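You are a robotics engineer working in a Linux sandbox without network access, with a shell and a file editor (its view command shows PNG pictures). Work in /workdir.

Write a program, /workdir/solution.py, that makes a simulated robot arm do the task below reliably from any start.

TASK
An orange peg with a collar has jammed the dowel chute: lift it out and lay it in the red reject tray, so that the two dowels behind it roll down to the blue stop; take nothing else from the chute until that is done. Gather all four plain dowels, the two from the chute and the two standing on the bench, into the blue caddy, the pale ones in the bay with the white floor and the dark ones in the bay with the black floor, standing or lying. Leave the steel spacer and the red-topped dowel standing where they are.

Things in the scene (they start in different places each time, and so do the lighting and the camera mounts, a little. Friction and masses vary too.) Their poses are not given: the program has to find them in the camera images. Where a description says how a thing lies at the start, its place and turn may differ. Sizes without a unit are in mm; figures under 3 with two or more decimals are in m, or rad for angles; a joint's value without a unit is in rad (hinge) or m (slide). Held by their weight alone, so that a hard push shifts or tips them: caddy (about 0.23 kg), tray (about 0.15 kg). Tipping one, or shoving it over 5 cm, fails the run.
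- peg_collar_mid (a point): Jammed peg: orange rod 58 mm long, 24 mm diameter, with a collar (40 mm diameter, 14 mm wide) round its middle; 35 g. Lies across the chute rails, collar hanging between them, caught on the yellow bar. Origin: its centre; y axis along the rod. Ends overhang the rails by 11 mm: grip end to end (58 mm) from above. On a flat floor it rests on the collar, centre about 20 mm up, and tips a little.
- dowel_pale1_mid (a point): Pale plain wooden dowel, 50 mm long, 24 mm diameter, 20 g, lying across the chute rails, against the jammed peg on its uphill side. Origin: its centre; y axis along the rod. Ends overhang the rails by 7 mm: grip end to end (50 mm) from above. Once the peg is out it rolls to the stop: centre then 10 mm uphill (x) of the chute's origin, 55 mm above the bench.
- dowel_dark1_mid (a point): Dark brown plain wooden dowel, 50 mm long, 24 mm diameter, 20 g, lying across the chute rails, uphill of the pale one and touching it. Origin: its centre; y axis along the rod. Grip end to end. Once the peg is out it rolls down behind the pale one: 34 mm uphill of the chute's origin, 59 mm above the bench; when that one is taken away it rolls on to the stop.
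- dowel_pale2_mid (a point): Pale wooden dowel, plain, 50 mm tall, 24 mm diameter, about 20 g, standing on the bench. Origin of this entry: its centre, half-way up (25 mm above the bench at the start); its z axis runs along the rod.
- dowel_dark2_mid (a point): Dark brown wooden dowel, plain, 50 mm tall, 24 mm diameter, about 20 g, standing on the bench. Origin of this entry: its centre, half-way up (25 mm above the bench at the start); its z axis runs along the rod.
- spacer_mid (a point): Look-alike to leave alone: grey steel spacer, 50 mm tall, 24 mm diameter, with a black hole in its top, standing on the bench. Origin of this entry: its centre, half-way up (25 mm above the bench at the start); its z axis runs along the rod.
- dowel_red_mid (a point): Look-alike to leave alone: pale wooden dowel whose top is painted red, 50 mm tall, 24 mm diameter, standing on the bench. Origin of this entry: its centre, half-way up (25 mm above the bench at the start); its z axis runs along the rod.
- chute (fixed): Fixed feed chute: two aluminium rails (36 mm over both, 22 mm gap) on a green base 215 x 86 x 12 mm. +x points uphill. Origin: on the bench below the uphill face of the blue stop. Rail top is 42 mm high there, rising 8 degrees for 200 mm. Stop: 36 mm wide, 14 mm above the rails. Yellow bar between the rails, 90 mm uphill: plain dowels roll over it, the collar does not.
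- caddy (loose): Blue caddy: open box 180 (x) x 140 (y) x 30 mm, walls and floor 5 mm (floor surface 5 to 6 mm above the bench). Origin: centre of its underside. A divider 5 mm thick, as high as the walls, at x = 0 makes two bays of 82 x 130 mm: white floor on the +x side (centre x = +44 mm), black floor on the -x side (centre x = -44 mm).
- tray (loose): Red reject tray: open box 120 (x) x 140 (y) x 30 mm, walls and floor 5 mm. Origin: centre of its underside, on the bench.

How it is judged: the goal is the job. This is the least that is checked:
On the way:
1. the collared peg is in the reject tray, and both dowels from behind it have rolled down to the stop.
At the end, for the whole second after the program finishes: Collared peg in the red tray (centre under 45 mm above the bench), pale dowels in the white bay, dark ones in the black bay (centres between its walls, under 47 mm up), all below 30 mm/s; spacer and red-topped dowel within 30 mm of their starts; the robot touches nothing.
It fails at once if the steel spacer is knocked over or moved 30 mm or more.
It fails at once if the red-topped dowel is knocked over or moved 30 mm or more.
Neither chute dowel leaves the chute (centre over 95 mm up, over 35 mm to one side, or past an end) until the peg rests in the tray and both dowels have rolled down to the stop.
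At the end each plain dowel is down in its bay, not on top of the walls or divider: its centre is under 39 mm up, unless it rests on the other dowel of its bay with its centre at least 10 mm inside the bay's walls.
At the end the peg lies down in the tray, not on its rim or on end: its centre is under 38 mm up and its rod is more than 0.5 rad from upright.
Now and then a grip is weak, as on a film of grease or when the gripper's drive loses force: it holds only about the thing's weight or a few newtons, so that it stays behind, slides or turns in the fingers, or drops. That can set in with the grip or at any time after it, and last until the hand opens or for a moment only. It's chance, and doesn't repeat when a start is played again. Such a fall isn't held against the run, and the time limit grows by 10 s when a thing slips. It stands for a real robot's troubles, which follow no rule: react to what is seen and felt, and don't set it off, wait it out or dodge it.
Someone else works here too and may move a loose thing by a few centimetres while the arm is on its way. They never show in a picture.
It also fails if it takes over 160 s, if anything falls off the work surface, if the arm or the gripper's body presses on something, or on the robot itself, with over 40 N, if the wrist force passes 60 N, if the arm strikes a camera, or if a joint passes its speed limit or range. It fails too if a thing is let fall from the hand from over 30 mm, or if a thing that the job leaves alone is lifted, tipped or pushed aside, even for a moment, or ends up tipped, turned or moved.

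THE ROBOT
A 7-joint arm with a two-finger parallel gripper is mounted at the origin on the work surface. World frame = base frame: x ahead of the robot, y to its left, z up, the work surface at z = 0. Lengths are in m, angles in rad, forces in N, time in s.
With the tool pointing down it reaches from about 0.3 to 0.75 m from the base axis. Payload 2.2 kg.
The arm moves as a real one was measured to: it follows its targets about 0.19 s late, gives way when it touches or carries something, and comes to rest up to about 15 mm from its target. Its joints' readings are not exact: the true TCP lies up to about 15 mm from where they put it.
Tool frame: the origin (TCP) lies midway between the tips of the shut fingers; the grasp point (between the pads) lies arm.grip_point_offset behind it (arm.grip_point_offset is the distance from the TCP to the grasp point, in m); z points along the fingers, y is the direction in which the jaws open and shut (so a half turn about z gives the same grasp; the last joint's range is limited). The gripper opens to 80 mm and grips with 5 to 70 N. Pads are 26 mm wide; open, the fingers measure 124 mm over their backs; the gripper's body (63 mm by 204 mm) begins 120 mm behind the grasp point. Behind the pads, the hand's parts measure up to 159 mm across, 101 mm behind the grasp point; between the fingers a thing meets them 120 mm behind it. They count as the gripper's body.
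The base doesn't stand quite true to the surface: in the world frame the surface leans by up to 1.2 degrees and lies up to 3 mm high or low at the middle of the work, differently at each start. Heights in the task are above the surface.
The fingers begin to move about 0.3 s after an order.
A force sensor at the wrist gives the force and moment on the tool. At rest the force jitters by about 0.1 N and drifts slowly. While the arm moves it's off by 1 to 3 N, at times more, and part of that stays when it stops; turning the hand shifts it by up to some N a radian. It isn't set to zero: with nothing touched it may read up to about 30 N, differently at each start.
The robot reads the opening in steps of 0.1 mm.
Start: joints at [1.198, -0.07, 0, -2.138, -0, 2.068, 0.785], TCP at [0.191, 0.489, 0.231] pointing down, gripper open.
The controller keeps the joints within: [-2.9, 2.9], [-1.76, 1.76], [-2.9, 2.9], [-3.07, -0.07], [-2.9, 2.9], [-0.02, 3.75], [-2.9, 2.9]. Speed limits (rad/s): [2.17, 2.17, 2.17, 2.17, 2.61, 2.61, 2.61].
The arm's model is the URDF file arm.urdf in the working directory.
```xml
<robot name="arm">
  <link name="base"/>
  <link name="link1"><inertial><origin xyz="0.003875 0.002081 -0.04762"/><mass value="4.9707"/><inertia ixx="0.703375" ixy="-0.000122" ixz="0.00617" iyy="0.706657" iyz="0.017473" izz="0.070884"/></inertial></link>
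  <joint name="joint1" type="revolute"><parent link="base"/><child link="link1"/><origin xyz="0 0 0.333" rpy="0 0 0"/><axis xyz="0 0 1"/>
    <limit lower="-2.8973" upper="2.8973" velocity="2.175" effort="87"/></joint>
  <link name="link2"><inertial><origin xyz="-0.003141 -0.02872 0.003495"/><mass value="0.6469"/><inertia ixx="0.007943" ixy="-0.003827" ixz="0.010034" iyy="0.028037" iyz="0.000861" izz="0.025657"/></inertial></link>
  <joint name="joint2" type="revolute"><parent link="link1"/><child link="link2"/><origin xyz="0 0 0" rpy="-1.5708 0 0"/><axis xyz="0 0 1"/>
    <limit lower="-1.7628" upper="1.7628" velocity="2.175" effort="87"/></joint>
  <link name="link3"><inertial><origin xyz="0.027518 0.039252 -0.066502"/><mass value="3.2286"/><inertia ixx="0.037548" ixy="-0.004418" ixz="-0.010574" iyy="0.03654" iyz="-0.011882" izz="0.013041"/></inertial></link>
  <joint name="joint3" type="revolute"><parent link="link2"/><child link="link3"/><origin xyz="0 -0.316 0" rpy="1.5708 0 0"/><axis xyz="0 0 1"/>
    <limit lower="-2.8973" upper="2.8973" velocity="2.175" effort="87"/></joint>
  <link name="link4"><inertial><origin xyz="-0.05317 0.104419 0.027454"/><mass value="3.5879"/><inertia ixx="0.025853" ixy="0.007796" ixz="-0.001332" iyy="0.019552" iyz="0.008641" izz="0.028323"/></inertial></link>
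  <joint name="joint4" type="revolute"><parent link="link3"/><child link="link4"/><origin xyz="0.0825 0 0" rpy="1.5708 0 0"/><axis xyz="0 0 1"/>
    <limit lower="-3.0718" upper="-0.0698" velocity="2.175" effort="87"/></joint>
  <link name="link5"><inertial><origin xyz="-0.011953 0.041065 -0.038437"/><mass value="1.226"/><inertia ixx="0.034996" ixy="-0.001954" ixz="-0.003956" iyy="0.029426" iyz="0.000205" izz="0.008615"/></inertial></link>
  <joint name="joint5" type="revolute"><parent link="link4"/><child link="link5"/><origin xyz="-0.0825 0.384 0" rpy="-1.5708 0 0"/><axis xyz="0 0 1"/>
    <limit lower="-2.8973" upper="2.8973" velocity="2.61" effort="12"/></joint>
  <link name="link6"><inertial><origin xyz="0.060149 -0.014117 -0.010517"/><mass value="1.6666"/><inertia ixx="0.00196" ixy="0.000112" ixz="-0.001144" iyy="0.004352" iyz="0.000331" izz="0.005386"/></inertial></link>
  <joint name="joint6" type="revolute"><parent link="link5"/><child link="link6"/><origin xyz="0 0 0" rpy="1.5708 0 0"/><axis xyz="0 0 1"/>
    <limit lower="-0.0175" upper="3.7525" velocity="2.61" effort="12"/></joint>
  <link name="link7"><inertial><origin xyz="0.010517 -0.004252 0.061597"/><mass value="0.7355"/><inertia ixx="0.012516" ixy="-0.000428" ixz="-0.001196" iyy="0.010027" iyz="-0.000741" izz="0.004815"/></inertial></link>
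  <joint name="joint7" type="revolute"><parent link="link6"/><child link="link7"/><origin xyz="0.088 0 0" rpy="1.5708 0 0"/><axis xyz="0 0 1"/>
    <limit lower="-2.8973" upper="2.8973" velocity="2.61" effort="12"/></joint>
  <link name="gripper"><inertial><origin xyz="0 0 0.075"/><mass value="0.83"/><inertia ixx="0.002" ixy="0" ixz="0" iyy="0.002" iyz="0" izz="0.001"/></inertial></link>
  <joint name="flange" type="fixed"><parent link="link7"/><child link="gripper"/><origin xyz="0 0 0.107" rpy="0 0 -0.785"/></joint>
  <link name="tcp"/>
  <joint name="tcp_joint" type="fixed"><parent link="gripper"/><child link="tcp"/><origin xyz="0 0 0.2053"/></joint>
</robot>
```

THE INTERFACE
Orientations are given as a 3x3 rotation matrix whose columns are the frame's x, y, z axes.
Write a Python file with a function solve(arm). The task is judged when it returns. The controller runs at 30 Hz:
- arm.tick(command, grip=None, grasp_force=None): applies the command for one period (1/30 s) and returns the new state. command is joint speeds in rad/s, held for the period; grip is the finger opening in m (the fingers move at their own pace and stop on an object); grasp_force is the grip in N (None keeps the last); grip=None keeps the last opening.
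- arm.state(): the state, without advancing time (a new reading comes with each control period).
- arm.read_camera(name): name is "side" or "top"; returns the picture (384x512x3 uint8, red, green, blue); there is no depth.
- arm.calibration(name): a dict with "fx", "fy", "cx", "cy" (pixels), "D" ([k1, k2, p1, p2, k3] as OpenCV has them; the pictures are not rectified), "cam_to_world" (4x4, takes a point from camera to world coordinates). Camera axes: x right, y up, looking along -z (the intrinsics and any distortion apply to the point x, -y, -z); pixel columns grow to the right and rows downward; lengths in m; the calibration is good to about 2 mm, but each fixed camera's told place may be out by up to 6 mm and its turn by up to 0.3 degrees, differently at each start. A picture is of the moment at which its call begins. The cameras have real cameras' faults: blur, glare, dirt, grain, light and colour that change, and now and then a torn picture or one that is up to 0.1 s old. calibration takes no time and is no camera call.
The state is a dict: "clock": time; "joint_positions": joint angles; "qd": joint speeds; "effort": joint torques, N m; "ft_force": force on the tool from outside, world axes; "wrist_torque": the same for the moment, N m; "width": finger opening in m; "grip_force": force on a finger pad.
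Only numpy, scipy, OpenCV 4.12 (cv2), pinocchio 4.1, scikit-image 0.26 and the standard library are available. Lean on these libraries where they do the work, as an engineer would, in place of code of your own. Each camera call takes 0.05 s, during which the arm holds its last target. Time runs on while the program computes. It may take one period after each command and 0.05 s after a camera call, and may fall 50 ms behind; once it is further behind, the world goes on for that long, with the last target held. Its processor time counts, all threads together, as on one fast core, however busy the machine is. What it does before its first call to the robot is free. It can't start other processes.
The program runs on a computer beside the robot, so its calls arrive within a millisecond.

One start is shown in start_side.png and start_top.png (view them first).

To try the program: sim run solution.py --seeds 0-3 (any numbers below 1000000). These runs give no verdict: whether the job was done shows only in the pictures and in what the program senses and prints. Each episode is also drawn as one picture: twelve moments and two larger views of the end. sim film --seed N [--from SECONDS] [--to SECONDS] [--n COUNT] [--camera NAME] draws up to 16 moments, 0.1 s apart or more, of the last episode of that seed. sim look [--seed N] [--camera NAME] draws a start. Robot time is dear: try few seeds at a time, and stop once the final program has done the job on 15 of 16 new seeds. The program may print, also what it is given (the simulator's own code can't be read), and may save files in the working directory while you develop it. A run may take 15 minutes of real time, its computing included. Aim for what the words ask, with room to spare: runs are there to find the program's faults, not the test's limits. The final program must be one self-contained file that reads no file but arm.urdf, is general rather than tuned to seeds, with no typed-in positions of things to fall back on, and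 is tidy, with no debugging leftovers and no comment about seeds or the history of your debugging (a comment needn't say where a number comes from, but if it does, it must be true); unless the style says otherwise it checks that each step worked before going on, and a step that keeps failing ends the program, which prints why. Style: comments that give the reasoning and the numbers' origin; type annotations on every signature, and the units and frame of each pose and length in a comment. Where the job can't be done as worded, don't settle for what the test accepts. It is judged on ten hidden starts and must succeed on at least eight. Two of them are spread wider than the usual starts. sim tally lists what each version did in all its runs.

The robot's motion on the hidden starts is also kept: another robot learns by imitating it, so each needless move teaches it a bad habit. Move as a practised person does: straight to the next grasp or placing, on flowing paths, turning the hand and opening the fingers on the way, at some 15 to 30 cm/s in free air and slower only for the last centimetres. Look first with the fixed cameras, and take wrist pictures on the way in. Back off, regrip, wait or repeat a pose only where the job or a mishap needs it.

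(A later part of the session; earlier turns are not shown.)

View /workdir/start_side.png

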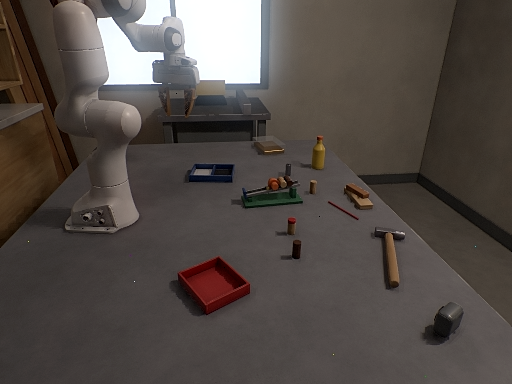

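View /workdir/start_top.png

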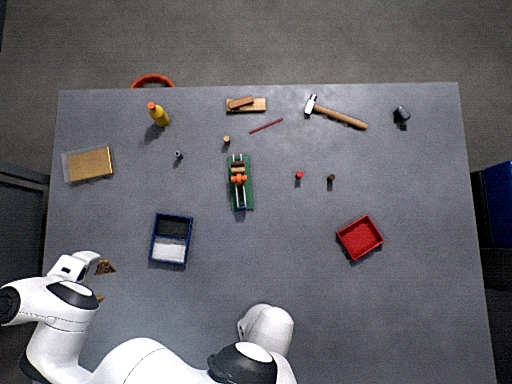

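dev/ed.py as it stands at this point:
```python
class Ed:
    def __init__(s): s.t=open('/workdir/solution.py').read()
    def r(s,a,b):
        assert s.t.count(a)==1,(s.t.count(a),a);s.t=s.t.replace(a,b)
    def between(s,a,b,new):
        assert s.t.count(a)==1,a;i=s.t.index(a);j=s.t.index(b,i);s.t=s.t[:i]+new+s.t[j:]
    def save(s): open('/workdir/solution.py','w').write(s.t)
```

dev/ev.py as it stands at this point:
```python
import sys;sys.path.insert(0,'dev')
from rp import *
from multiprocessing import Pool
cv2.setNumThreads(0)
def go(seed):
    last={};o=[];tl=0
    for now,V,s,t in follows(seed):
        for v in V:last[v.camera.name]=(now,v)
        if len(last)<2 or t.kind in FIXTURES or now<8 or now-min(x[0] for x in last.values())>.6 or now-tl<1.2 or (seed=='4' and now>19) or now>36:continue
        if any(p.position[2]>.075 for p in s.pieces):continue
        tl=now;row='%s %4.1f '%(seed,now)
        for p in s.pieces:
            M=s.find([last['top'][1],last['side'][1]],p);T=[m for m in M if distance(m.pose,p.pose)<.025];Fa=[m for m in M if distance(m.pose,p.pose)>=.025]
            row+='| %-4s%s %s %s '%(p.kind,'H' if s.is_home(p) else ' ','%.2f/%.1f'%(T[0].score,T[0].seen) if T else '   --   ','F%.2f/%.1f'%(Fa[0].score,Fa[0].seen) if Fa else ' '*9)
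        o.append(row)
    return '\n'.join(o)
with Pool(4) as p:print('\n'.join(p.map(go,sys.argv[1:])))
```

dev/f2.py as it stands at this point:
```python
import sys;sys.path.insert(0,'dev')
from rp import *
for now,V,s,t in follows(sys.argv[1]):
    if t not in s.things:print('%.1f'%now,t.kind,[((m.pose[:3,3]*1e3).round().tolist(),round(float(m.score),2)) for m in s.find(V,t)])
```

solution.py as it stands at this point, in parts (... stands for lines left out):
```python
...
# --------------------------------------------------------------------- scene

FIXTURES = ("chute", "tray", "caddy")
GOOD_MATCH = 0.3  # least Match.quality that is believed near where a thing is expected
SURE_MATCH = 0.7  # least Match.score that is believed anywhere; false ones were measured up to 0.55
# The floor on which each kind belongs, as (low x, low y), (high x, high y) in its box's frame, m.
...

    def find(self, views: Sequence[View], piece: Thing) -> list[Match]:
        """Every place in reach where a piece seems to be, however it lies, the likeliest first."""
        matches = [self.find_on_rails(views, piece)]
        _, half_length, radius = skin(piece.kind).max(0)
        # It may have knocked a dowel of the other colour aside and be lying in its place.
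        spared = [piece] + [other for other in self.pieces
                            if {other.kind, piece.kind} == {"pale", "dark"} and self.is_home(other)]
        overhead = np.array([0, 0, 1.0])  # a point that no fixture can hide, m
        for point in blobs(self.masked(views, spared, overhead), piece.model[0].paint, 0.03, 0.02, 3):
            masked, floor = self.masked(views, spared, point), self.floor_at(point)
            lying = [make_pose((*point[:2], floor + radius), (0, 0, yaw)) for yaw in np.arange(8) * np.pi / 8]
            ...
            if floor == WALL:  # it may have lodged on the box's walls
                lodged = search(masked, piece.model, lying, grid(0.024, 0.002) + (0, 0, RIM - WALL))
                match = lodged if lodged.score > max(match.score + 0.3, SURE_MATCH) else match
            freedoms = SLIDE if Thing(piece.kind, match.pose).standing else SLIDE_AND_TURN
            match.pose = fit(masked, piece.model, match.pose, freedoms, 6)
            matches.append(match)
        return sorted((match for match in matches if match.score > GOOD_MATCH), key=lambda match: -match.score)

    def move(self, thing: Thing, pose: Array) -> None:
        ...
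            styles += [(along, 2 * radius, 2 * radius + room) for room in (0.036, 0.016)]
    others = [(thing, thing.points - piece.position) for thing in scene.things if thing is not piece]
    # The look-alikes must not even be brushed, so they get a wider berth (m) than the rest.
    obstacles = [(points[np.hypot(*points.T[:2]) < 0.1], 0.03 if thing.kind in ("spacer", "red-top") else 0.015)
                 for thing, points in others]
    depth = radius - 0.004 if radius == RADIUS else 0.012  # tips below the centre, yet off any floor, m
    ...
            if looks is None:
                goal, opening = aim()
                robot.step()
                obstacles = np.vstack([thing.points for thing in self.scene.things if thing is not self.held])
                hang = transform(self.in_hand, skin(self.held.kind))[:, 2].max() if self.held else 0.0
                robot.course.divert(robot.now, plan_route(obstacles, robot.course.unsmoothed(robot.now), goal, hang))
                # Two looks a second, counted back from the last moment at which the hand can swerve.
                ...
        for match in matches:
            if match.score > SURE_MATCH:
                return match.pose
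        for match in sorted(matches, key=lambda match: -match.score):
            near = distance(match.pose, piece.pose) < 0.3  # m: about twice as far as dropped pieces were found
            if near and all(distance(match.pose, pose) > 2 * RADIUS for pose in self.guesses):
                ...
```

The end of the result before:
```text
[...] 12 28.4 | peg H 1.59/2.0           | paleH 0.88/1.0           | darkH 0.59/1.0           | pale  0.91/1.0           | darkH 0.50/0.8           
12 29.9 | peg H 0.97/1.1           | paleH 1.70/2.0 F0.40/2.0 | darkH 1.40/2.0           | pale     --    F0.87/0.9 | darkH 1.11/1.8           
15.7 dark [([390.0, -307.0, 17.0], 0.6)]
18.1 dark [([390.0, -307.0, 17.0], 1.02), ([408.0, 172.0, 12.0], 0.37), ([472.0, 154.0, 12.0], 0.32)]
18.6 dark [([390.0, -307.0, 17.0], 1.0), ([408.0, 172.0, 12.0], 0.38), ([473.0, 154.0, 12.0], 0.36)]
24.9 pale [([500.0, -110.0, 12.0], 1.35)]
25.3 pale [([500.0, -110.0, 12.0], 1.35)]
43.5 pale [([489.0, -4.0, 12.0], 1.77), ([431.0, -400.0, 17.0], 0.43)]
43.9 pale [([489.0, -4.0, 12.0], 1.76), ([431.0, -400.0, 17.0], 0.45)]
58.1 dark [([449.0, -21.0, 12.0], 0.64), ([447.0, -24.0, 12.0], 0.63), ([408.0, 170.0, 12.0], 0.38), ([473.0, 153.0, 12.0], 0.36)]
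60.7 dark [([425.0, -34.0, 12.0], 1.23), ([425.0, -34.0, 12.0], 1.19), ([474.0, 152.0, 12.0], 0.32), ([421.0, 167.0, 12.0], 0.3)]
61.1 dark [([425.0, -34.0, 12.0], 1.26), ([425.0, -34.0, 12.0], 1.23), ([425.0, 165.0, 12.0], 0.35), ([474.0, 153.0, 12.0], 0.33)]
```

```bash
cd /workdir; python3 - <<'E'
import sys;sys.path.insert(0,'dev')
from ed import Ed
e=Ed()
e.r('''        matches = [self.find_on_rails(views, piece)]
''','''        # On the rails only a sure match will do, as the yellow bar looks a little like a pale dowel.
        matches = [match for match in [self.find_on_rails(views, piece)] if match.score > SURE_MATCH]
        rival = {"pale": "dark", "dark": "pale"}.get(piece.kind)
''')
e.r('''[other for other in self.pieces
                            if {other.kind, piece.kind} == {"pale", "dark"} and self.is_home(other)]''','''[other for other in self.pieces if other.kind == rival and self.is_home(other)]''')
e.r("0.03, 0.02, 3):","0.03, 0.02, 5):")
e.r('''            freedoms = SLIDE if Thing''','''            if match.score < GOOD_MATCH or (
                    rival and search(masked, MODELS[rival], [match.pose], grid(0.004, 0.002)).score > match.score):
                continue
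            freedoms = SLIDE if Thing''')
e.r("sorted((match for match in matches if match.score > GOOD_MATCH), key","sorted(matches, key")
e.r('''        # On the rails only a sure match will do, as the yellow bar looks a little like a pale dowel.
        matches = [match for match in [self.find_on_rails(views, piece)] if match.score > SURE_MATCH]
''','''        match = self.find_on_rails(views, piece)
        at_bar = distance(match.pose, self.across_rails(0.08)) < 0.022  # the yellow bar looks a little like a rod
        matches = [match] if match.score > (SURE_MATCH if at_bar else GOOD_MATCH) else []
''')
e.r('''                obstacles = np.vstack([thing.points for thing in self.scene.things if thing is not self.held])
''','''                # A load that has slid in the fingers hangs lower, and must still miss the look-alikes.
                obstacles = np.vstack([thing.points + (0, 0, 0.02 if self.held and thing.kind in LOOK_ALIKES else 0)
                                       for thing in self.scene.things if thing is not self.held])
''')
e.r('thing.kind in ("spacer", "red-top")','thing.kind in LOOK_ALIKES')
e.r('GOOD_MATCH = 0.3 ','LOOK_ALIKES = ("spacer", "red-top")\nGOOD_MATCH = 0.3 ')
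e.save()
E
OPENBLAS_NUM_THREADS=1 python3 dev/ev.py 3 5 6 12 | grep -oE "F[0-9.]+/[0-9.]+" | sort | tail -8 | xargs;  python3 dev/f2.py 7 | cut -c1-100; sed -n '/^# -* scene/,$p' solution.py | sed -n '1,330p'
```

```bash
cd /workdir; sed -n '/^# -* planning/,$p' solution.py
```

```text
F0.48/0.6 F0.49/0.5 F0.49/1.5 F0.50/1.5 F0.51/1.7 F0.53/2.0 F0.56/1.8 F0.87/0.9
15.7 dark [([390.0, -307.0, 17.0], 0.6)]
18.1 dark [([390.0, -307.0, 17.0], 1.02), ([408.0, 172.0, 12.0], 0.37), ([420.0, 167.0, 12.0], 0.32)
18.6 dark [([390.0, -307.0, 17.0], 1.0), ([408.0, 172.0, 12.0], 0.38), ([473.0, 154.0, 12.0], 0.36)]
24.9 pale [([500.0, -110.0, 12.0], 1.35)]
25.3 pale [([500.0, -110.0, 12.0], 1.35)]
43.5 pale [([489.0, -4.0, 12.0], 1.77)]
43.9 pale [([489.0, -4.0, 12.0], 1.76)]
58.1 dark [([449.0, -21.0, 12.0], 0.64), ([447.0, -24.0, 12.0], 0.63), ([408.0, 170.0, 12.0], 0.38),
60.7 dark [([425.0, -34.0, 12.0], 1.23), ([425.0, -34.0, 12.0], 1.19), ([474.0, 152.0, 12.0], 0.32),
61.1 dark [([425.0, -34.0, 12.0], 1.26), ([425.0, -34.0, 12.0], 1.23), ([425.0, 165.0, 12.0], 0.35),
# --------------------------------------------------------------------- scene

FIXTURES = ("chute", "tray", "caddy")
LOOK_ALIKES = ("spacer", "red-top")
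GOOD_MATCH = 0.3  # least Match.quality that is believed near where a thing is expected
SURE_MATCH = 0.7  # least Match.score that is believed anywhere; false ones were measured up to 0.55
# The floor on which each kind belongs, as (low x, low y), (high x, high y) in its box's frame, m.
FLOORS = {"peg": np.array([(-0.055, -0.065), (0.055, 0.065)]),
          "pale": np.array([(0.003, -0.065), (0.085, 0.065)]),
          "dark": np.array([(-0.085, -0.065), (-0.003, 0.065)])}


def stood_at(point: Array) -> Array:
    """The pose of a 50 mm rod standing on the bench under a point (bench frame, m)."""
    return make_pose((*point[:2], 0.025)) @ UPRIGHT


@cache
def skin(kind: str) -> Array:
    """Points about 5 mm apart on a model's surface, in its own frame (m)."""
    parts = []
    for solid in MODELS[kind]:
        ticks = [np.linspace(a, b, int((b - a) / 0.006) + 2)
                 for a, b in zip(solid.corners.min(0), solid.corners.max(0))]
        points = np.stack(np.meshgrid(*ticks), -1).reshape(-1, 3)
        outside = (points @ solid.planes[:, :3].T + solid.planes[:, 3]).max(1)
        parts += [points[(outside < 0.001) & (outside > -0.003)], solid.corners]
    return np.vstack(parts)


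@dataclass(eq=False)
class Thing:
    """Something on the bench, and where it was last seen or put."""

    kind: str
    pose: Array

    @property
    def name(self) -> str:
        return f"{self.kind} dowel" if self.kind in ("pale", "dark") else self.kind

    @property
    def model(self) -> list[Solid]:
        return MODELS[self.kind]

    @property
    def position(self) -> Array:
        """Bench frame, m."""
        return self.pose[:3, 3]

    @property
    def points(self) -> Array:
        """Its surface in the bench frame, m."""
        return transform(self.pose, skin(self.kind))

    @property
    def standing(self) -> bool:
        return bool(abs(self.pose[2, 1]) > 0.8)

    def local(self, points: Array) -> Array:
        """Bench points in its own frame, m."""
        return transform(np.linalg.inv(self.pose), points)


class Scene:
    """Where everything is, kept up to date from the pictures."""

    def __init__(self, top: View, side: View) -> None:
        """Survey the bench from a pair of pictures in which the arm hides nothing."""
        self.things: list[Thing] = []
        views = [(view, view.past_robot) for view in (top, side)]
        # The jam fixes where the chute's three rods lie, so they are fitted as part of it.
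        queue = {kind: RAILS @ make_pose((JAM + behind, 0, RADIUS)) for kind, behind in (
            ("peg", 0), ("pale", COLLAR_RADIUS + RADIUS), ("dark", COLLAR_RADIUS + 3 * RADIUS))}
        loaded = MODELS["chute"] + [solid.moved(queue[kind]) for kind in queue for solid in MODELS[kind]]
        models = (loaded, MODELS["tray"], MODELS["caddy"])
        pairs, poses = [], []
        for kind, model, paint in zip(FIXTURES, models, ("green", "red", "blue")):
            centre = np.mean([solid.corners.mean(0) for solid in model], axis=0)
            each = self._find_fixture(views, kind, model, paint, centre)
            pairs.append((transform(each[0], centre), transform(each[1], centre)))
            poses.append(each[0])
        pixels = [top.camera.project(point) for point, _ in pairs]
        self.lean = register(top.camera, side.camera, pairs)
        for kind, model, pose, pixel, (point, _) in zip(FIXTURES, models, poses, pixels, pairs):
            pose = nudged(pose, top.camera.at_height(pixel, point[2]) - point)
            self.things.append(Thing(kind, fit(views, model, pose, SLIDE_AND_TURN, 2)))
        self.chute, self.tray, self.caddy = self.things

        self.peg, *self.queued = [Thing(kind, self.chute.pose @ pose) for kind, pose in queue.items()]
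        self.things += [self.peg, *self.queued]
        pale, dark, red_top = self._find_dowels([top, side])
        self.things += [pale, dark, red_top]
        self.things.append(self._find_spacer(top, side))
        self.pieces = [self.peg, *self.queued, pale, dark]

    @staticmethod
    def _find_fixture(views: Sequence[Masked], kind: str, model: Sequence[Solid], paint: str,
                      centre: Array) -> list[Array]:
        """A fixture's pose as each view has it; `centre` is its middle in its own frame (m)."""
        def turned(pose: Array, yaws: Sequence[float]) -> list[Array]:
            return [pose @ make_pose(centre, (0, 0, yaw)) @ make_pose(-centre) for yaw in yaws]

        # The main paint's outline is the same after a half turn, which is settled afterwards.
        outline = [solid for solid in model if LOOKS.get(solid.paint) == LOOKS[paint]]
        guesses = [search([view], outline, turned(make_pose(point - centre), np.radians(range(0, 180, 12))),
                          grid(0.048, 0.003)).pose
                   for view in views for point in blobs([view], paint, 0.14, centre[2], 1)]
        poses = [pose for guess in guesses for pose in turned(guess, (0, np.pi))]
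        if not poses or (match := search(views, model, poses, grid(0.03, 0.002))).score < 0.15:
            raise JobFailed(f"the {kind} is not to be seen")
        pose = match.pose
        if kind == "caddy":
            top = views[0][0]
            white, black = (cv2.getRectSubPix(top.image, (9, 9), tuple(pixel)).mean() for pixel in
                            top.camera.project(transform(pose, [(0.044, 0, WALL), (-0.044, 0, WALL)])))
            pose = turned(pose, [0 if white > black else np.pi])[0]
        return [fit([view], model, search([view], model, turned(pose, (-0.08, 0, 0.08)), grid(0.024, 0.002)).pose,
                    SLIDE_AND_TURN, 8) for view in views]

    def _find_dowels(self, views: Sequence[View]) -> list[Thing]:
        """The three standing dowels, named together so that no two names go to the same one."""
        masked = self.masked(views, [])
        kinds = ("pale", "dark", "red-top")
        options = [[search(masked, MODELS[kind], [stood_at(point)], grid(0.02, 0.002))
                    for point in blobs(masked, paint, 2 * RADIUS, height, 4)]
                   for kind, paint, height in zip(kinds, ("pale", "dark", "red"), (0.03, 0.03, 0.047))]
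        for choice in sorted(product(*options), key=lambda choice: -sum(match.score for match in choice)):
            if (all(distance(a.pose, b.pose) > 2 * RADIUS for a, b in combinations(choice, 2))
                    and all(match.score > 0.1 for match in choice)):
                return [Thing(kind, fit(masked, MODELS[kind], match.pose, SLIDE, 4))
                        for kind, match in zip(kinds, choice)]
        raise JobFailed("the standing dowels can't be told apart")

    def _find_spacer(self, top: View, side: View) -> Thing:
        """Grey on grey, the spacer looks like a shadow but for its hole: a spot with light all round it."""
        masked = self.masked([top, side], [])
        light = top.image[..., 1]
        ring = np.abs(np.hypot(*np.mgrid[-2:3, -2:3]) - 2.1) < 0.3  # the rim round the hole, pixels
        pits = np.maximum(cv2.erode(light, ring.astype(np.uint8)) - light, 0) * masked[0][1]
        pit_nearby = cv2.dilate(pits, np.ones((5, 5)))
        points = peaks(top.camera, pits, 1, 0.05)[:4] + blobs(masked, "steel", 2 * RADIUS, 0.025, 4)
        matches = [search(masked, MODELS["spacer"], [stood_at(point)], grid(0.006, 0.002)) for point in points]

        def merit(match: Match) -> float:
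            hole = top.camera.project(match.pose[:3, 3] + (0, 0, 0.025))
            return match.score + 4 * cv2.getRectSubPix(pit_nearby, (1, 1), tuple(hole)).item()

        if not matches:
            raise JobFailed("the spacer is not to be seen")
        return Thing("spacer", max(matches, key=merit).pose)

    def masked(self, views: Sequence[View], spared: Sequence[Thing], point: Array | None = None,
               with_fingers: bool = False) -> list[Masked]:
        """Blank the robot and all things but the spared ones.

        Given a bench point (m), only those parts of the fixtures are blanked that could hide it.
        """
        result = []
        for view in views:
            camera = view.camera
            hidden = np.zeros(view.past_arm.shape, np.uint8)
            for thing in self.things:
                left, top, right, bottom = window = np.clip(
                    camera.window(thing.model, thing.pose, 0), 0, camera.SIZE * 2)
                if thing in spared or left == right or top == bottom:
                    continue
                faces, nearness = cast(camera, thing.model, thing.pose, window, 1)
                hides = faces > 0
                if thing.kind in FIXTURES and point is not None:
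                    rows, columns = np.ogrid[top:bottom, left:right]
                    a, b, c = camera.to_ray[2]
                    higher = a * columns + b * rows + c > (point[2] - camera.eye[2]) * nearness
                    hides &= higher & (nearness * (camera.depth(point) + RADIUS) > 1)
                hidden[top:bottom, left:right] |= hides
            clear = view.past_arm if with_fingers else view.past_robot
            result.append((view, clear * (1 - cv2.dilate(hidden, None))))
        return result

    def box_for(self, piece: Thing) -> Thing:
        return self.tray if piece.kind == "peg" else self.caddy

    def is_home(self, piece: Thing, pose: Array | None = None) -> bool:
        """Whether a piece, at its own pose or the given one, is down on the floor where it belongs."""
        there = piece if pose is None else Thing(piece.kind, pose)
        centre = self.box_for(piece).local(there.position)
        low, high = FLOORS[piece.kind]
        return bool(np.all((low < centre[:2]) & (centre[:2] < high)) and centre[2] < 0.038
                    and not (piece.kind == "peg" and there.standing))

    def across_rails(self, place: float) -> Array:
        """The pose of a rod lying across the rails, `place` (m) from the stop."""
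        return self.chute.pose @ RAILS @ make_pose((place, 0, RADIUS))

    def up_the_rails(self, thing: Thing) -> float | None:
        """How far from the stop a rod lies on the rails (m), or None if it isn't on them."""
        x, y, z = transform(np.linalg.inv(RAILS), self.chute.local(thing.position))
        return float(x) if 0 < x < RAIL_LENGTH and abs(y) < 0.02 and 0 < z < 0.04 else None

    def floor_at(self, point: Array) -> float:
        """Height (m) of the level surface under a bench point."""
        for thing, height in ((self.tray, WALL), (self.caddy, WALL), (self.chute, CHUTE_BASE)):
            outline, local = skin(thing.kind)[:, :2], thing.local(point)[:2]
            if np.all((outline.min(0) < local) & (local < outline.max(0))):
                return height
        return 0.0

    def _search_rails(self, views: Sequence[View], piece: Thing, pose: Array, reach: float) -> Match:
        """Look for a rod up to `reach` (m) along the rails from a pose."""
        uphill = (self.chute.pose @ RAILS)[:3, 0]
        masked = self.masked(views, [piece], self.across_rails(RAIL_LENGTH)[:3, 3])
        match = search(masked, piece.model, [pose], np.outer(np.arange(-reach, reach, 0.001), uphill))
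        match.pose = fit(masked, piece.model, match.pose, 0.01 * np.r_[uphill, 0, 0, 0][None], 3)
        return match

    def find_on_rails(self, views: Sequence[View], piece: Thing) -> Match:
        """Look for a rod anywhere across the rails, or lying along them 7 mm down in their gap."""
        across = self.across_rails(RAIL_LENGTH / 2)
        along = across @ make_pose((0, 0, -0.007), (0, 0, np.pi / 2))
        usual, odd = (self._search_rails(views, piece, pose, RAIL_LENGTH / 2 - RADIUS) for pose in (across, along))
        return odd if odd.score > usual.score + 0.2 else usual

    def follow(self, views: Sequence[View], thing: Thing) -> Array | None:
        """A thing's pose if it shows within a few centimetres of where it was."""
        if self.up_the_rails(thing) is not None:
            match = self._search_rails(views, thing, thing.pose, 0.03)
            return match.pose if match.quality > GOOD_MATCH else None
        is_box = thing.kind in FIXTURES
        masked = self.masked(views, [thing], None if is_box else thing.position)
        yaws = [0] if is_box or thing.standing else [-0.5, 0, 0.5]
        match = search(masked, thing.model, [nudged(thing.pose, (0, 0, 0), (0, 0, yaw)) for yaw in yaws],
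                       grid(0.072, 0.003))
        if match.seen < 0.65:
            return None
        if is_box and (distance(match.pose, thing.pose) > 0.008 or match.quality < GOOD_MATCH):
            turns = [nudged(match.pose, (0, 0, 0), (0, 0, yaw)) for yaw in np.linspace(-0.36, 0.36, 7)]
            match = search(masked, thing.model, turns, grid(0.024, 0.002))
        if match.quality < GOOD_MATCH:
            return None
        return fit(masked, thing.model, match.pose, SLIDE if thing.standing else SLIDE_AND_TURN, 4)

    def find(self, views: Sequence[View], piece: Thing) -> list[Match]:
        """Every place in reach where a piece seems to be, however it lies, the likeliest first."""
        match = self.find_on_rails(views, piece)
        at_bar = distance(match.pose, self.across_rails(0.08)) < 0.022  # the yellow bar looks a little like a rod
        matches = [match] if match.score > (SURE_MATCH if at_bar else GOOD_MATCH) else []
        rival = {"pale": "dark", "dark": "pale"}.get(piece.kind)
        _, half_length, radius = skin(piece.kind).max(0)
        # It may have knocked a dowel of the other colour aside and be lying in its place.
        spared = [piece] + [other for other in self.pieces if other.kind == rival and self.is_home(other)]
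        overhead = np.array([0, 0, 1.0])  # a point that no fixture can hide, m
        for point in blobs(self.masked(views, spared, overhead), piece.model[0].paint, 0.03, 0.02, 5):
            masked, floor = self.masked(views, spared, point), self.floor_at(point)
            lying = [make_pose((*point[:2], floor + radius), (0, 0, yaw)) for yaw in np.arange(8) * np.pi / 8]
            on_end = make_pose((*point[:2], floor + half_length)) @ UPRIGHT
            match = search(masked, piece.model, [*lying, on_end], grid(0.024, 0.002))
            if floor == WALL:  # it may have lodged on the box's walls
                lodged = search(masked, piece.model, lying, grid(0.024, 0.002) + (0, 0, RIM - WALL))
                match = lodged if lodged.score > max(match.score + 0.3, SURE_MATCH) else match
            if match.score < GOOD_MATCH or (
                    rival and search(masked, MODELS[rival], [match.pose], grid(0.004, 0.002)).score > match.score):
                continue
            freedoms = SLIDE if Thing(piece.kind, match.pose).standing else SLIDE_AND_TURN
            match.pose = fit(masked, piece.model, match.pose, freedoms, 6)
            matches.append(match)
        return sorted(matches, key=lambda match: -match.score)

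    def move(self, thing: Thing, pose: Array) -> None:
        """Note a thing's new pose; a box takes its contents along."""
        for piece in self.pieces:
            if self.box_for(piece) is thing and self.is_home(piece):
                piece.pose = pose @ np.linalg.inv(thing.pose) @ piece.pose
        thing.pose = pose


# --------------------------------------------------------------------- robot

PERIOD = 1 / 30
GRIP_FORCE = 20.0  # N: some fifty times the heaviest piece's weight


def tool_pose(spot: Array) -> Array:
    """The tool's pose at a spot."""
    return make_pose(spot[:3], (0, 0, spot[3])) @ np.diag([1.0, -1, -1, 1])


class Kinematics:
    """Joint readings to bench frame and back, with the errors learnt from sightings of the hand.

    The errors are 7 joint offsets (rad), the shift (m) and turn (rad) from base to bench
    frame, and a level shift (m) of what the top camera sees high above the bench.
    """

    # Expected sizes. Offsets of 7 mrad put the TCP some 10 mm out, as the task says it may be.
    SPREAD = np.array([0.007] * 7 + [0.003] * 3 + [0.004] * 3 + [0.001] * 2)

    def __init__(self) -> None:
        self.model = pin.buildModelFromUrdf("arm.urdf")
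        self.data = self.model.createData()
        self.prior = np.zeros(len(self.SPREAD))
        self.errors = self.prior.copy()
        self.sightings: list[tuple[Array, Array]] = []

    def pose(self, joints: Array, frame: str = "tcp", errors: Array | None = None) -> Array:
        """A URDF frame's pose at the given joint readings (rad)."""
        errors = self.errors if errors is None else errors
        pin.framesForwardKinematics(self.model, self.data, joints + errors[:7])
        return make_pose(errors[7:10], errors[10:13]) @ self.data.oMf[self.model.getFrameId(frame)].homogeneous

    def jacobian(self, joints: Array, frame: str = "tcp") -> Array:
        return pin.computeFrameJacobian(self.model, self.data, joints, self.model.getFrameId(frame),
                                        pin.LOCAL_WORLD_ALIGNED)

    def joint_change(self, joints: Array) -> Array:
        """7x7 map to joint changes from the TCP's shift (m) and turn (rad) and the spare third joint's change."""
        return np.linalg.inv(np.vstack([self.jacobian(joints), np.eye(7)[2]]))

    def joints_for(self, spot: Array, near: Array, errors: Array) -> Array:
        """Joint readings (rad) at a spot, from readings `near` it; the spare third joint stays at 0."""
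        goal, joints = tool_pose(spot), near.copy()
        for _ in range(3):
            pose = self.pose(joints, errors=errors)
            gap = np.r_[goal[:3, 3] - pose[:3, 3], pin.log3(goal[:3, :3] @ pose[:3, :3].T), -joints[2]]
            joints += self.joint_change(joints) @ gap
        return joints

    def learn(self, camera: Camera, state: dict[str, Any], frame: str, local: Array, seen: Array,
              scatter: Sequence[float]) -> None:
        """Take in that the point `local` of a frame showed at the bench point `seen` (m).
```

```text
# ------------------------------------------------------------------ planning

CRUISE, CLIMB, CREEP = 0.27, 0.17, 0.04  # m/s: across, up or down, and the last centimetres
RELEASE_GAP = 0.005  # each finger opens this far to let go, m


@dataclass
class Grasp:
    spot: Array
    span: float     # of the piece between the pads, m
    opening: float  # on the way in, m


def easy_yaws(yaws: Array, point: Array) -> Array:
    """Those of the yaws, give or take half turns, that keep the last joint in range over a bench point."""
    options = np.add.outer(yaws, np.pi * np.arange(-2, 3)).ravel()
    return options[np.abs(options - np.arctan2(point[1], point[0])) < 1.85]


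def plan_grasp(scene: Scene, piece: Thing, yaw_now: float) -> Grasp:
    """The grasp that keeps the fingers clear of other things for the least turning of the hand."""
    _, half_length, radius = skin(piece.kind).max(0)
    # Each style is (yaws, span, opening); the openings leave over 10 mm a side.
    if piece.standing:
        styles = [(yaw_now + np.arange(12) * np.pi / 12, 2 * radius, 2 * radius + 0.036)]
    else:
        along = np.arctan2(piece.pose[1:2, 1], piece.pose[0:1, 1])
        styles = [(along + np.pi / 2, 2 * half_length, 0.080)]
        if scene.up_the_rails(piece) is None:
            styles += [(along, 2 * radius, 2 * radius + room) for room in (0.036, 0.016)]
    others = [(thing, thing.points - piece.position) for thing in scene.things if thing is not piece]
    # The look-alikes must not even be brushed, so they get a wider berth (m) than the rest.
    obstacles = [(points[np.hypot(*points.T[:2]) < 0.1], 0.03 if thing.kind in LOOK_ALIKES else 0.015)
                 for thing, points in others]
    depth = radius - 0.004 if radius == RADIUS else 0.012  # tips below the centre, yet off any floor, m
    if scene.up_the_rails(piece) is not None and abs(piece.pose[:3, 1] @ scene.chute.pose[:3, 0]) > 0.7:
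        depth = 0.0  # sunk lengthwise between the rails
    obstacles = [(points[points[:, 2] > -depth - 0.002] + (0, 0, depth), berth) for points, berth in obstacles]

    def cost(option: tuple[float, float, float, float]) -> float:
        yaw, offset, span, opening = option
        # All terms are squared lengths: a radian of turn counts as 3 mm of lost berth.
        total = 2 * offset ** 2 + (0.003 * (yaw - yaw_now)) ** 2 + max(0, 0.015 - (opening - span) / 2) ** 2
        for points, berth in obstacles:
            x, y, z = (points @ pin.exp3(np.array([0, 0, yaw]))).T
            back = opening / 2 + np.interp(z, *FINGER_TAPER)
            gaps = np.maximum.reduce([np.abs(x - offset) - PAD, np.abs(y) - back, span / 2 - np.abs(y)])
            total += (berth - gaps.min(initial=berth)) ** 2
        return total

    # The pads are wider than a rod, so next to another rod they must grip off centre.
    offsets = (0,) if piece.standing else (0, -0.0025, 0.0025, -0.0055, 0.0055)
    yaw, offset, span, opening = min(((yaw, offset, span, opening) for yaws, span, opening in styles
                                      for yaw in easy_yaws(yaws, piece.position) for offset in offsets), key=cost)
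    return Grasp(np.r_[piece.position + (offset * np.cos(yaw), offset * np.sin(yaw), -depth), yaw], span, opening)


def plan_placing(scene: Scene, piece: Thing, in_hand: Array, span: float, start: Array) -> Array:
    """The spot at which to let go of a piece whose pose in the tool frame is `in_hand`, coming from `start`."""
    box, floor = scene.box_for(piece), FLOORS[piece.kind]
    held = transform(in_hand, skin(piece.kind))
    height = WALL + held[:, 2].max()
    back = span / 2 + RELEASE_GAP + np.interp(RIM - height, *FINGER_TAPER)
    footprint = np.vstack([held, list(product((-PAD, PAD), (-back, back), (0,)))])
    mates = [other for other in scene.pieces if other is not piece and other.kind == piece.kind]
    rooms = [(floor, 0.0)]
    for mate in filter(scene.is_home, mates):
        taken = box.local(mate.points)[:, :2]
        rolls_along = 0 if abs(mate.pose[:3, 1] @ box.pose[:3, 1]) > 0.7 else 1
        rooms = []
        for axis, side in product((0, 1), (0, 1)):
            room = floor.copy()
            room[side, axis] = taken[:, axis].min() if side else taken[:, axis].max()
            rooms.append((room, 0.015 if axis == rolls_along and not mate.standing else 0.0))
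    first_of_two = any(not scene.is_home(mate) for mate in mates)
    yaws = start[3] + np.arange(24) * np.pi / 24
    if first_of_two and abs(in_hand[2, 1]) < 0.8:
        # Laid along the bay's length, a dowel can't roll into the end kept for its mate.
        yaws = np.array([heading(box.pose) + np.pi / 2 + np.arctan2(in_hand[1, 1], in_hand[0, 1])])
    margin = 0.012  # from walls and mate, m: several times the error of a sighted hand
    options = []
    for yaw, (room, doubt) in product(easy_yaws(yaws, box.position), rooms):
        outline = transform(tool_pose(np.array([0, 0, 0, yaw - heading(box.pose)])), footprint)[:, :2]
        low, high = room[0] - outline.min(0), room[1] - outline.max(0)
        centre, play = (low + high) / 2, (high - low) / 2
        if first_of_two:
            centre[1] += np.copysign(max(0, play[1] - margin), box.local(start[:3])[1])
        cost = np.sum(np.minimum(play - 1.5 * margin, 0) ** 2) + doubt ** 2 + (0.005 * (yaw - start[3])) ** 2
        options.append((cost, np.r_[transform(box.pose, (*centre, height)), yaw]))
    return min(options, key=lambda option: option[0])[1]


def plan_route(obstacles: Array, start: Array, goal: Array, hang: float) -> list[tuple[Array, float]]:
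    """Legs from spot to spot: up, straight across like a string pulled over the obstacles, and down.

    `obstacles` are bench points and `hang` is how far the load reaches below the TCP, m.
    """
    change = goal - start
    length = np.linalg.norm(change[:2])
    last = goal + (0, 0, 0.020 if hang else 0.010, 0)  # a load is to meet the floor at creeping speed
    if length < 0.008 and abs(change[3]) < 0.1:
        return [(last, CLIMB)] * int(start[2] > last[2]) + [(goal, CREEP)]
    shares = np.linspace(0, 1, int(length / 0.02) + 2)
    spots = start + np.outer(shares, change)
    # The open fingers reach 60 mm to a side; rounding a corner takes up to 15 mm off the 35 mm of air.
    near = cdist(spots[:, :2], obstacles[:, :2]) < 0.065
    needed = np.maximum(np.max(near * obstacles[:, 2], axis=1) + hang + 0.035, spots[:, 2])
    corners = ConvexHull(np.vstack([np.c_[shares, needed], (0, -1), (1, -1)])).vertices
    spots[:, 2] = needed
    legs = [(spots[i], CRUISE if i else CLIMB) for i in sorted(corners)[:-2]]
    return legs + [(last, CLIMB)] * int(needed[-1] > last[2]) + [(goal, CREEP)]


# ----------------------------------------------------------------------- job

TRIES = 5        # at one piece
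TOUCH = 4.0      # N: above what the wrist sensor is usually off by while moving
EMPTY = 0.015    # m: an opening too narrow for any rod
SCATTER = 0.006  # m: the most that sightings of a still thing, or of the hand, are usually out by
AT_STOP = 0.045  # m up the rails: past the centre of the second dowel in the queue, at 36 mm


class Outcome(Enum):
    """How a move ended."""

    ARRIVED = auto()
    TOUCHED = auto()   # stopped on something on the way down
    LOOSE = auto()     # the grip went slack before the piece was off its seat
    DROPPED = auto()


def differ(a: Array, b: Array) -> bool:
    """Whether two poses are further apart than sightings of a still thing scatter, or turned by 0.2 rad."""
    return bool(distance(a, b) > SCATTER or np.linalg.norm(np.cross(a[:3, 1], b[:3, 1])) > 0.2)


class Job:
    """Takes each piece to its place, checking every step and making good what goes wrong."""

    def __init__(self, arm: Any) -> None:
        self.robot = robot = Robot(arm)
        top, side = robot.look("top", 3), robot.look("side", 3)
        self.scene = Scene(top, side)
        robot.kinematics.prior[7:13] = robot.kinematics.errors[7:13] = self.scene.lean
        for view in (top, side):
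            robot.sight_fingers((view, view.past_arm))
        self.held: Thing | None = None
        self.in_hand = np.eye(4)  # the held piece's pose in the tool frame
        self.rolling: list[Thing] = []  # dowels that should be at the stop but have yet to be seen there
        self.jam_cleared = False
        self.guesses: list[Array] = []  # poses of the faint matches that have been acted on

    def run(self) -> None:
        tries: Counter[Thing] = Counter()
        while piece := self.next_piece() or self.inspect():
            while not self.scene.is_home(piece):
                tries[piece] += 1
                if tries[piece] > TRIES:
                    raise JobFailed(f"{TRIES} tries did not get the {piece.name} to its place")
                if not (self.pick(piece) and self.place(piece)):
                    self.recover(piece)
        print("Done: the peg is in the tray and the four dowels are in their bays.")

    def next_piece(self) -> Thing | None:
        """The peg; then the chute's dowels, the upper first so that the other stays put; then the nearest."""
        def order(piece: Thing) -> tuple[bool, float, float]:
            return piece.kind != "peg", -(self.scene.up_the_rails(piece) or 0), distance(piece.pose, self.robot.tool)

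        return min((piece for piece in self.scene.pieces if not self.scene.is_home(piece)), key=order, default=None)

    # Looking. A step follows each stretch of computing, so that the arm keeps moving.

    def look(self, name: str) -> View:
        """Take a picture and sight the hand in it."""
        robot = self.robot
        robot.step(ahead=0.025)  # the target stands still for the camera's 0.05 s: split the difference
        view = robot.look(name)
        if self.held:
            self.held.pose = robot.tool @ self.in_hand
        if name == "top":
            robot.sight_cap(view)
        elif abs(robot.state["width"] - robot.opening) < 0.001:  # the fingers are empty and still
            robot.sight_fingers(self.scene.masked([view], [], robot.spot[:3], with_fingers=True)[0])
        robot.step()
        return view

    def look_both(self) -> list[View]:
        return [self.look("top"), self.look("side")]

    def has_moved(self, thing: Thing, views: Sequence[View]) -> bool:
        """Whether a thing has left its known pose, which is put right once fresh pictures agree."""
        first = self.scene.follow(views, thing)
        if first is None or not differ(first, thing.pose):
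            return False
        second = self.scene.follow([self.look(view.camera.name) for view in views], thing)
        if second is None or differ(first, second) or not differ(second, thing.pose):
            return False
        print(f"The {thing.name} has moved by {1000 * distance(second, thing.pose):.0f} mm.")
        self.scene.move(thing, second)
        return True

    def check_rolling(self, views: Sequence[View]) -> None:
        """Tick off the dowels that show in their places at the stop."""
        for dowel in list(self.rolling):
            self.robot.step()
            pose = self.scene.follow(views, dowel)
            if pose is not None and not differ(pose, dowel.pose):
                self.rolling.remove(dowel)

    def may_take(self, piece: Thing) -> bool:
        """Dowels stay in the chute until the peg is down in the tray and they have been seen at the stop."""
        scene = self.scene
        self.jam_cleared |= scene.is_home(scene.peg) and all(
            dowel not in self.rolling and (scene.up_the_rails(dowel) or 0) < AT_STOP for dowel in scene.queued)
        return self.jam_cleared or piece not in scene.queued

    # Moving.

    def travel(self, aim: Callable[[], tuple[Array, float]], watched: Thing | None) -> Outcome:
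        """Go to the (spot, opening in m) that `aim` gives, aiming anew if the watched thing moves."""
        robot = self.robot
        start = robot.course.at(robot.now)
        looks: list[tuple[float, str]] | None = None
        while looks is None or robot.now < robot.course.end - 0.12:  # by then under 0.1 mm is left
            if looks is None:
                goal, opening = aim()
                robot.step()
                # A load that has slid in the fingers hangs lower, and must still miss the look-alikes.
                obstacles = np.vstack([thing.points + (0, 0, 0.02 if self.held and thing.kind in LOOK_ALIKES else 0)
                                       for thing in self.scene.things if thing is not self.held])
                hang = transform(self.in_hand, skin(self.held.kind))[:, 2].max() if self.held else 0.0
                robot.course.divert(robot.now, plan_route(obstacles, robot.course.unsmoothed(robot.now), goal, hang))
                # Two looks a second, counted back from the last moment at which the hand can swerve.
                times = np.arange(robot.course.times[-2] + 0.1, robot.now + 0.3, -0.5)
                looks = list(zip(times, cycle(("side", "top"))))
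            just_begun = np.linalg.norm(robot.spot[:3] - start[:3]) < 0.004
            if not just_begun:
                robot.opening = opening  # the fingers start late enough to be out of the box by then
            robot.step()
            if self.held and robot.state["width"] < EMPTY:
                return Outcome.DROPPED
            if self.held and just_begun and robot.state["grip_force"] < GRIP_FORCE / 4:
                robot.halt()
                return Outcome.LOOSE
            descending = np.linalg.norm(robot.spot[:2] - goal[:2]) < 0.015 and robot.now > robot.course.end - 1.3
            if descending and robot.lifts[-1] - np.median(robot.lifts) > TOUCH:
                robot.halt()
                return Outcome.TOUCHED
            if looks and robot.now >= looks[-1][0]:
                views = [self.look(looks.pop()[1])]
                if watched and self.has_moved(watched, views):
                    looks = None
                else:
                    self.check_rolling(views)
        return Outcome.ARRIVED

    def move_fingers(self, opening: float, watched: Sequence[Thing] = ()) -> float:
        """Order an opening and wait for the fingers to get there or stop; returns where they are (m).

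        The fingers' 0.3 s of delay are used for a look at the watched things.
        """
        robot = self.robot
        robot.opening, began = opening, robot.now
        if watched:
            views = self.look_both()
            self.check_rolling(views)
            for thing in watched:
                self.has_moved(thing, views)
                robot.step()
        widths: deque[float] = deque(maxlen=3)
        while robot.now < began + 2:
            robot.step()
            widths.append(robot.state["width"])
            stopped = robot.now > began + 0.5 and len(widths) == 3 and np.ptp(widths) < 0.0005
            if stopped or abs(widths[-1] - opening) < 0.003:
                break
        return widths[-1]

    def rise(self) -> None:
        """Come to rest with the fingertips above everything that the job handles."""
        robot = self.robot
        spot = robot.course.unsmoothed(robot.now)
        spot[2] = max(spot[2], 0.12)  # m; the chute with its load is 90 mm high
        robot.course.divert(robot.now, [(spot, CLIMB)])
        robot.run_until(robot.course.end - 0.1)

    # The steps.

    def pick(self, piece: Thing) -> bool:
        """Reach for a piece and grip it; False if that didn't work."""
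        robot, scene = self.robot, self.scene
        grasps: list[Grasp] = []

        def aim() -> tuple[Array, float]:
            if not REACH[0] < np.hypot(*piece.position[:2]) < REACH[1]:
                raise JobFailed(f"the {piece.name} is out of reach")
            grasps.append(plan_grasp(scene, piece, robot.course.unsmoothed(robot.now)[3]))
            return grasps[-1].spot, grasps[-1].opening

        if self.travel(aim, piece) is Outcome.TOUCHED and robot.spot[2] > grasps[-1].spot[2] + SCATTER:
            print(f"The fingers met something above the {piece.name}.")
            return False
        if not self.may_take(piece):
            print("The dowels have not both been seen at the stop.")
            return False
        width = self.move_fingers(0.0, [scene.box_for(piece)])
        if abs(width - grasps[-1].span) > 0.006:  # the pads give about 2 mm
            print(f"The grip on the {piece.name} closed to {1000 * width:.0f} mm.")
            self.move_fingers(grasps[-1].opening)
            return False
        self.held, self.in_hand = piece, np.linalg.inv(robot.tool) @ piece.pose
        self.in_hand[1, 3] = 0  # the jaws centre it
        return True

    def place(self, piece: Thing) -> bool:
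        """Carry the held piece to its box and let go of it on the floor; False if it is lost on the way."""
        robot, scene = self.robot, self.scene
        box, span, start = scene.box_for(piece), robot.state["width"], robot.course.at(robot.now)

        def aim() -> tuple[Array, float]:
            # Aimed a little low, so that the floor is felt and the piece never falls.
            return plan_placing(scene, piece, self.in_hand, span, start) - (0, 0, SCATTER, 0), 0.0

        if piece is scene.peg and not self.jam_cleared:
            # With the peg out, the dowels should show one behind the other at the stop.
            self.rolling = list(filter(scene.up_the_rails, scene.queued))
            for dowel, place in zip(self.rolling, (RADIUS, 3 * RADIUS)):
                dowel.pose = scene.across_rails(place)
        touched_at = np.inf
        for _ in range(TRIES):
            outcome = self.travel(aim, box)
            early = outcome is Outcome.TOUCHED and robot.spot[2] > aim()[0][2] + 2.5 * SCATTER
            if outcome is Outcome.LOOSE:
                print(f"The grip on the {piece.name} went slack; gripping again.")
                self.move_fingers(span + 2 * RELEASE_GAP)
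                self.move_fingers(0.0)
            elif early:
                # That is a wall if the box has moved, a false alarm if it doesn't
                # happen twice, and otherwise the floor under a piece that has slid.
                print(f"The {piece.name} touched down early.")
                if not self.has_moved(box, self.look_both()) and abs(robot.spot[2] - touched_at) < SCATTER:
                    break
                touched_at = robot.spot[2]
            else:
                break
        else:
            raise JobFailed(f"the {piece.name} can't be got into the {box.name}")
        piece.pose, self.held = robot.tool @ self.in_hand, None
        if outcome is Outcome.DROPPED:
            print(f"The {piece.name} slipped out of the fingers.")
            return False
        on_bench = [other for other in scene.pieces
                    if other is not piece and not scene.is_home(other) and not scene.up_the_rails(other)]
        width = robot.state["width"]
        self.move_fingers(width + 2 * RELEASE_GAP, on_bench)
        # Still in the hand at floor height, in a box just seen, is surer proof than any picture.
        return not early and abs(width - span) < SCATTER / 2 and scene.is_home(piece)

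    def seek(self, piece: Thing) -> list[Match]:
        """Search the bench for a piece, until two looks agree if it may be rolling; the likeliest match first."""
        scene, last = self.scene, None
        for _ in range(12):
            views = self.look_both()
            for dowel in filter(scene.up_the_rails, scene.queued):
                # After a mishap the chute's dowels may be anywhere on the rails.
                if dowel is not piece and (match := scene.find_on_rails(views, dowel)).score > SURE_MATCH:
                    dowel.pose = match.pose
                    self.rolling = [other for other in self.rolling if other is not dowel]
            self.check_rolling(views)
            matches = scene.find(views, piece)
            # A match in its own bay may be its mate, which has rolled; so a clear one elsewhere goes first.
            matches.sort(key=lambda match: match.score < SURE_MATCH or scene.is_home(piece, match.pose))
            if (not matches or matches[0].score < SURE_MATCH or scene.is_home(piece, matches[0].pose)
                    or (last and not differ(last.pose, matches[0].pose))):
                break
            last = matches[0]
        return matches

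    def recover(self, piece: Thing) -> None:
        """Find a piece again after a mishap, moving the arm aside only if it is in the way."""
        robot, scene = self.robot, self.scene
        robot.opening = robot.opening or 0.06
        self.rise()
        scene.things.remove(piece)  # its old pose must not blank out part of the pictures
        matches = self.seek(piece)
        bearing = np.arctan2(piece.position[1], piece.position[0])
        # Swung this far round the base, the arm hides none of the place from the top camera.
        for aside in bearing + np.copysign(0.75, bearing) * np.array([-1, 1]):
            if matches and matches[0].score > SURE_MATCH and self.may_take(piece):
                break
            vantage = np.array([0.42 * np.cos(aside), 0.42 * np.sin(aside), 0.17, aside])
            robot.course.divert(robot.now, [(vantage, CRUISE)])
            robot.run_until(robot.course.end - 0.1)
            matches = self.seek(piece) + matches
        piece.pose = self.best_guess(piece, matches)
        scene.things.append(piece)
        for other in scene.pieces:
            if other.kind != piece.kind and scene.is_home(other) and distance(other.pose, piece.pose) < 0.1:
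                self.has_moved(other, self.look_both())  # it may have been knocked aside
        stuck = any((scene.up_the_rails(dowel) or 0) > AT_STOP for dowel in scene.queued)
        if stuck and scene.is_home(scene.peg) and not self.jam_cleared:
            raise JobFailed("the peg is out, but the dowels have not rolled down to the stop")

    def best_guess(self, piece: Thing, matches: Sequence[Match]) -> Array:
        """The pose to believe for a lost piece: a sure match, else a faint one near by that is yet untried."""
        scene = self.scene
        for match in matches:
            if match.score > SURE_MATCH:
                return match.pose
        for match in sorted(matches, key=lambda match: -match.score):
            near = distance(match.pose, piece.pose) < 0.3  # m: about twice as far as dropped pieces were found
            if near and all(distance(match.pose, pose) > 2 * RADIUS for pose in self.guesses):
                self.guesses.append(match.pose)
                return match.pose
        straight_down = nudged(piece.pose, (0, 0, WALL + RADIUS - piece.position[2]))
        if not scene.is_home(piece, straight_down):
            raise JobFailed(f"the {piece.name} is nowhere to be seen within reach")
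        print(f"The {piece.name} left the hand over its place and shows nowhere else; taking it to be there.")
        return straight_down

    def inspect(self) -> Thing | None:
        """Lift the hand clear and look the finished work over; returns a piece that is out of place."""
        scene = self.scene
        self.rise()
        views = self.look_both()
        for piece in scene.pieces:
            pose = scene.follow(views, piece)
            if pose is not None and scene.is_home(piece, pose):
                continue
            for match in scene.find(views, piece)[:1]:
                # To overrule what was felt takes more than one camera can score.
                if match.score > 1 and not scene.is_home(piece, match.pose):
                    print(f"The {piece.name} is out of its place.")
                    piece.pose = match.pose
                    return piece
        return None


def solve(arm: Any) -> None:
    cv2.setNumThreads(0)  # every thread's time counts against the clock
    try:
        Job(arm).run()
    except JobFailed as reason:
        print(f"Stopped: {reason}.")
```

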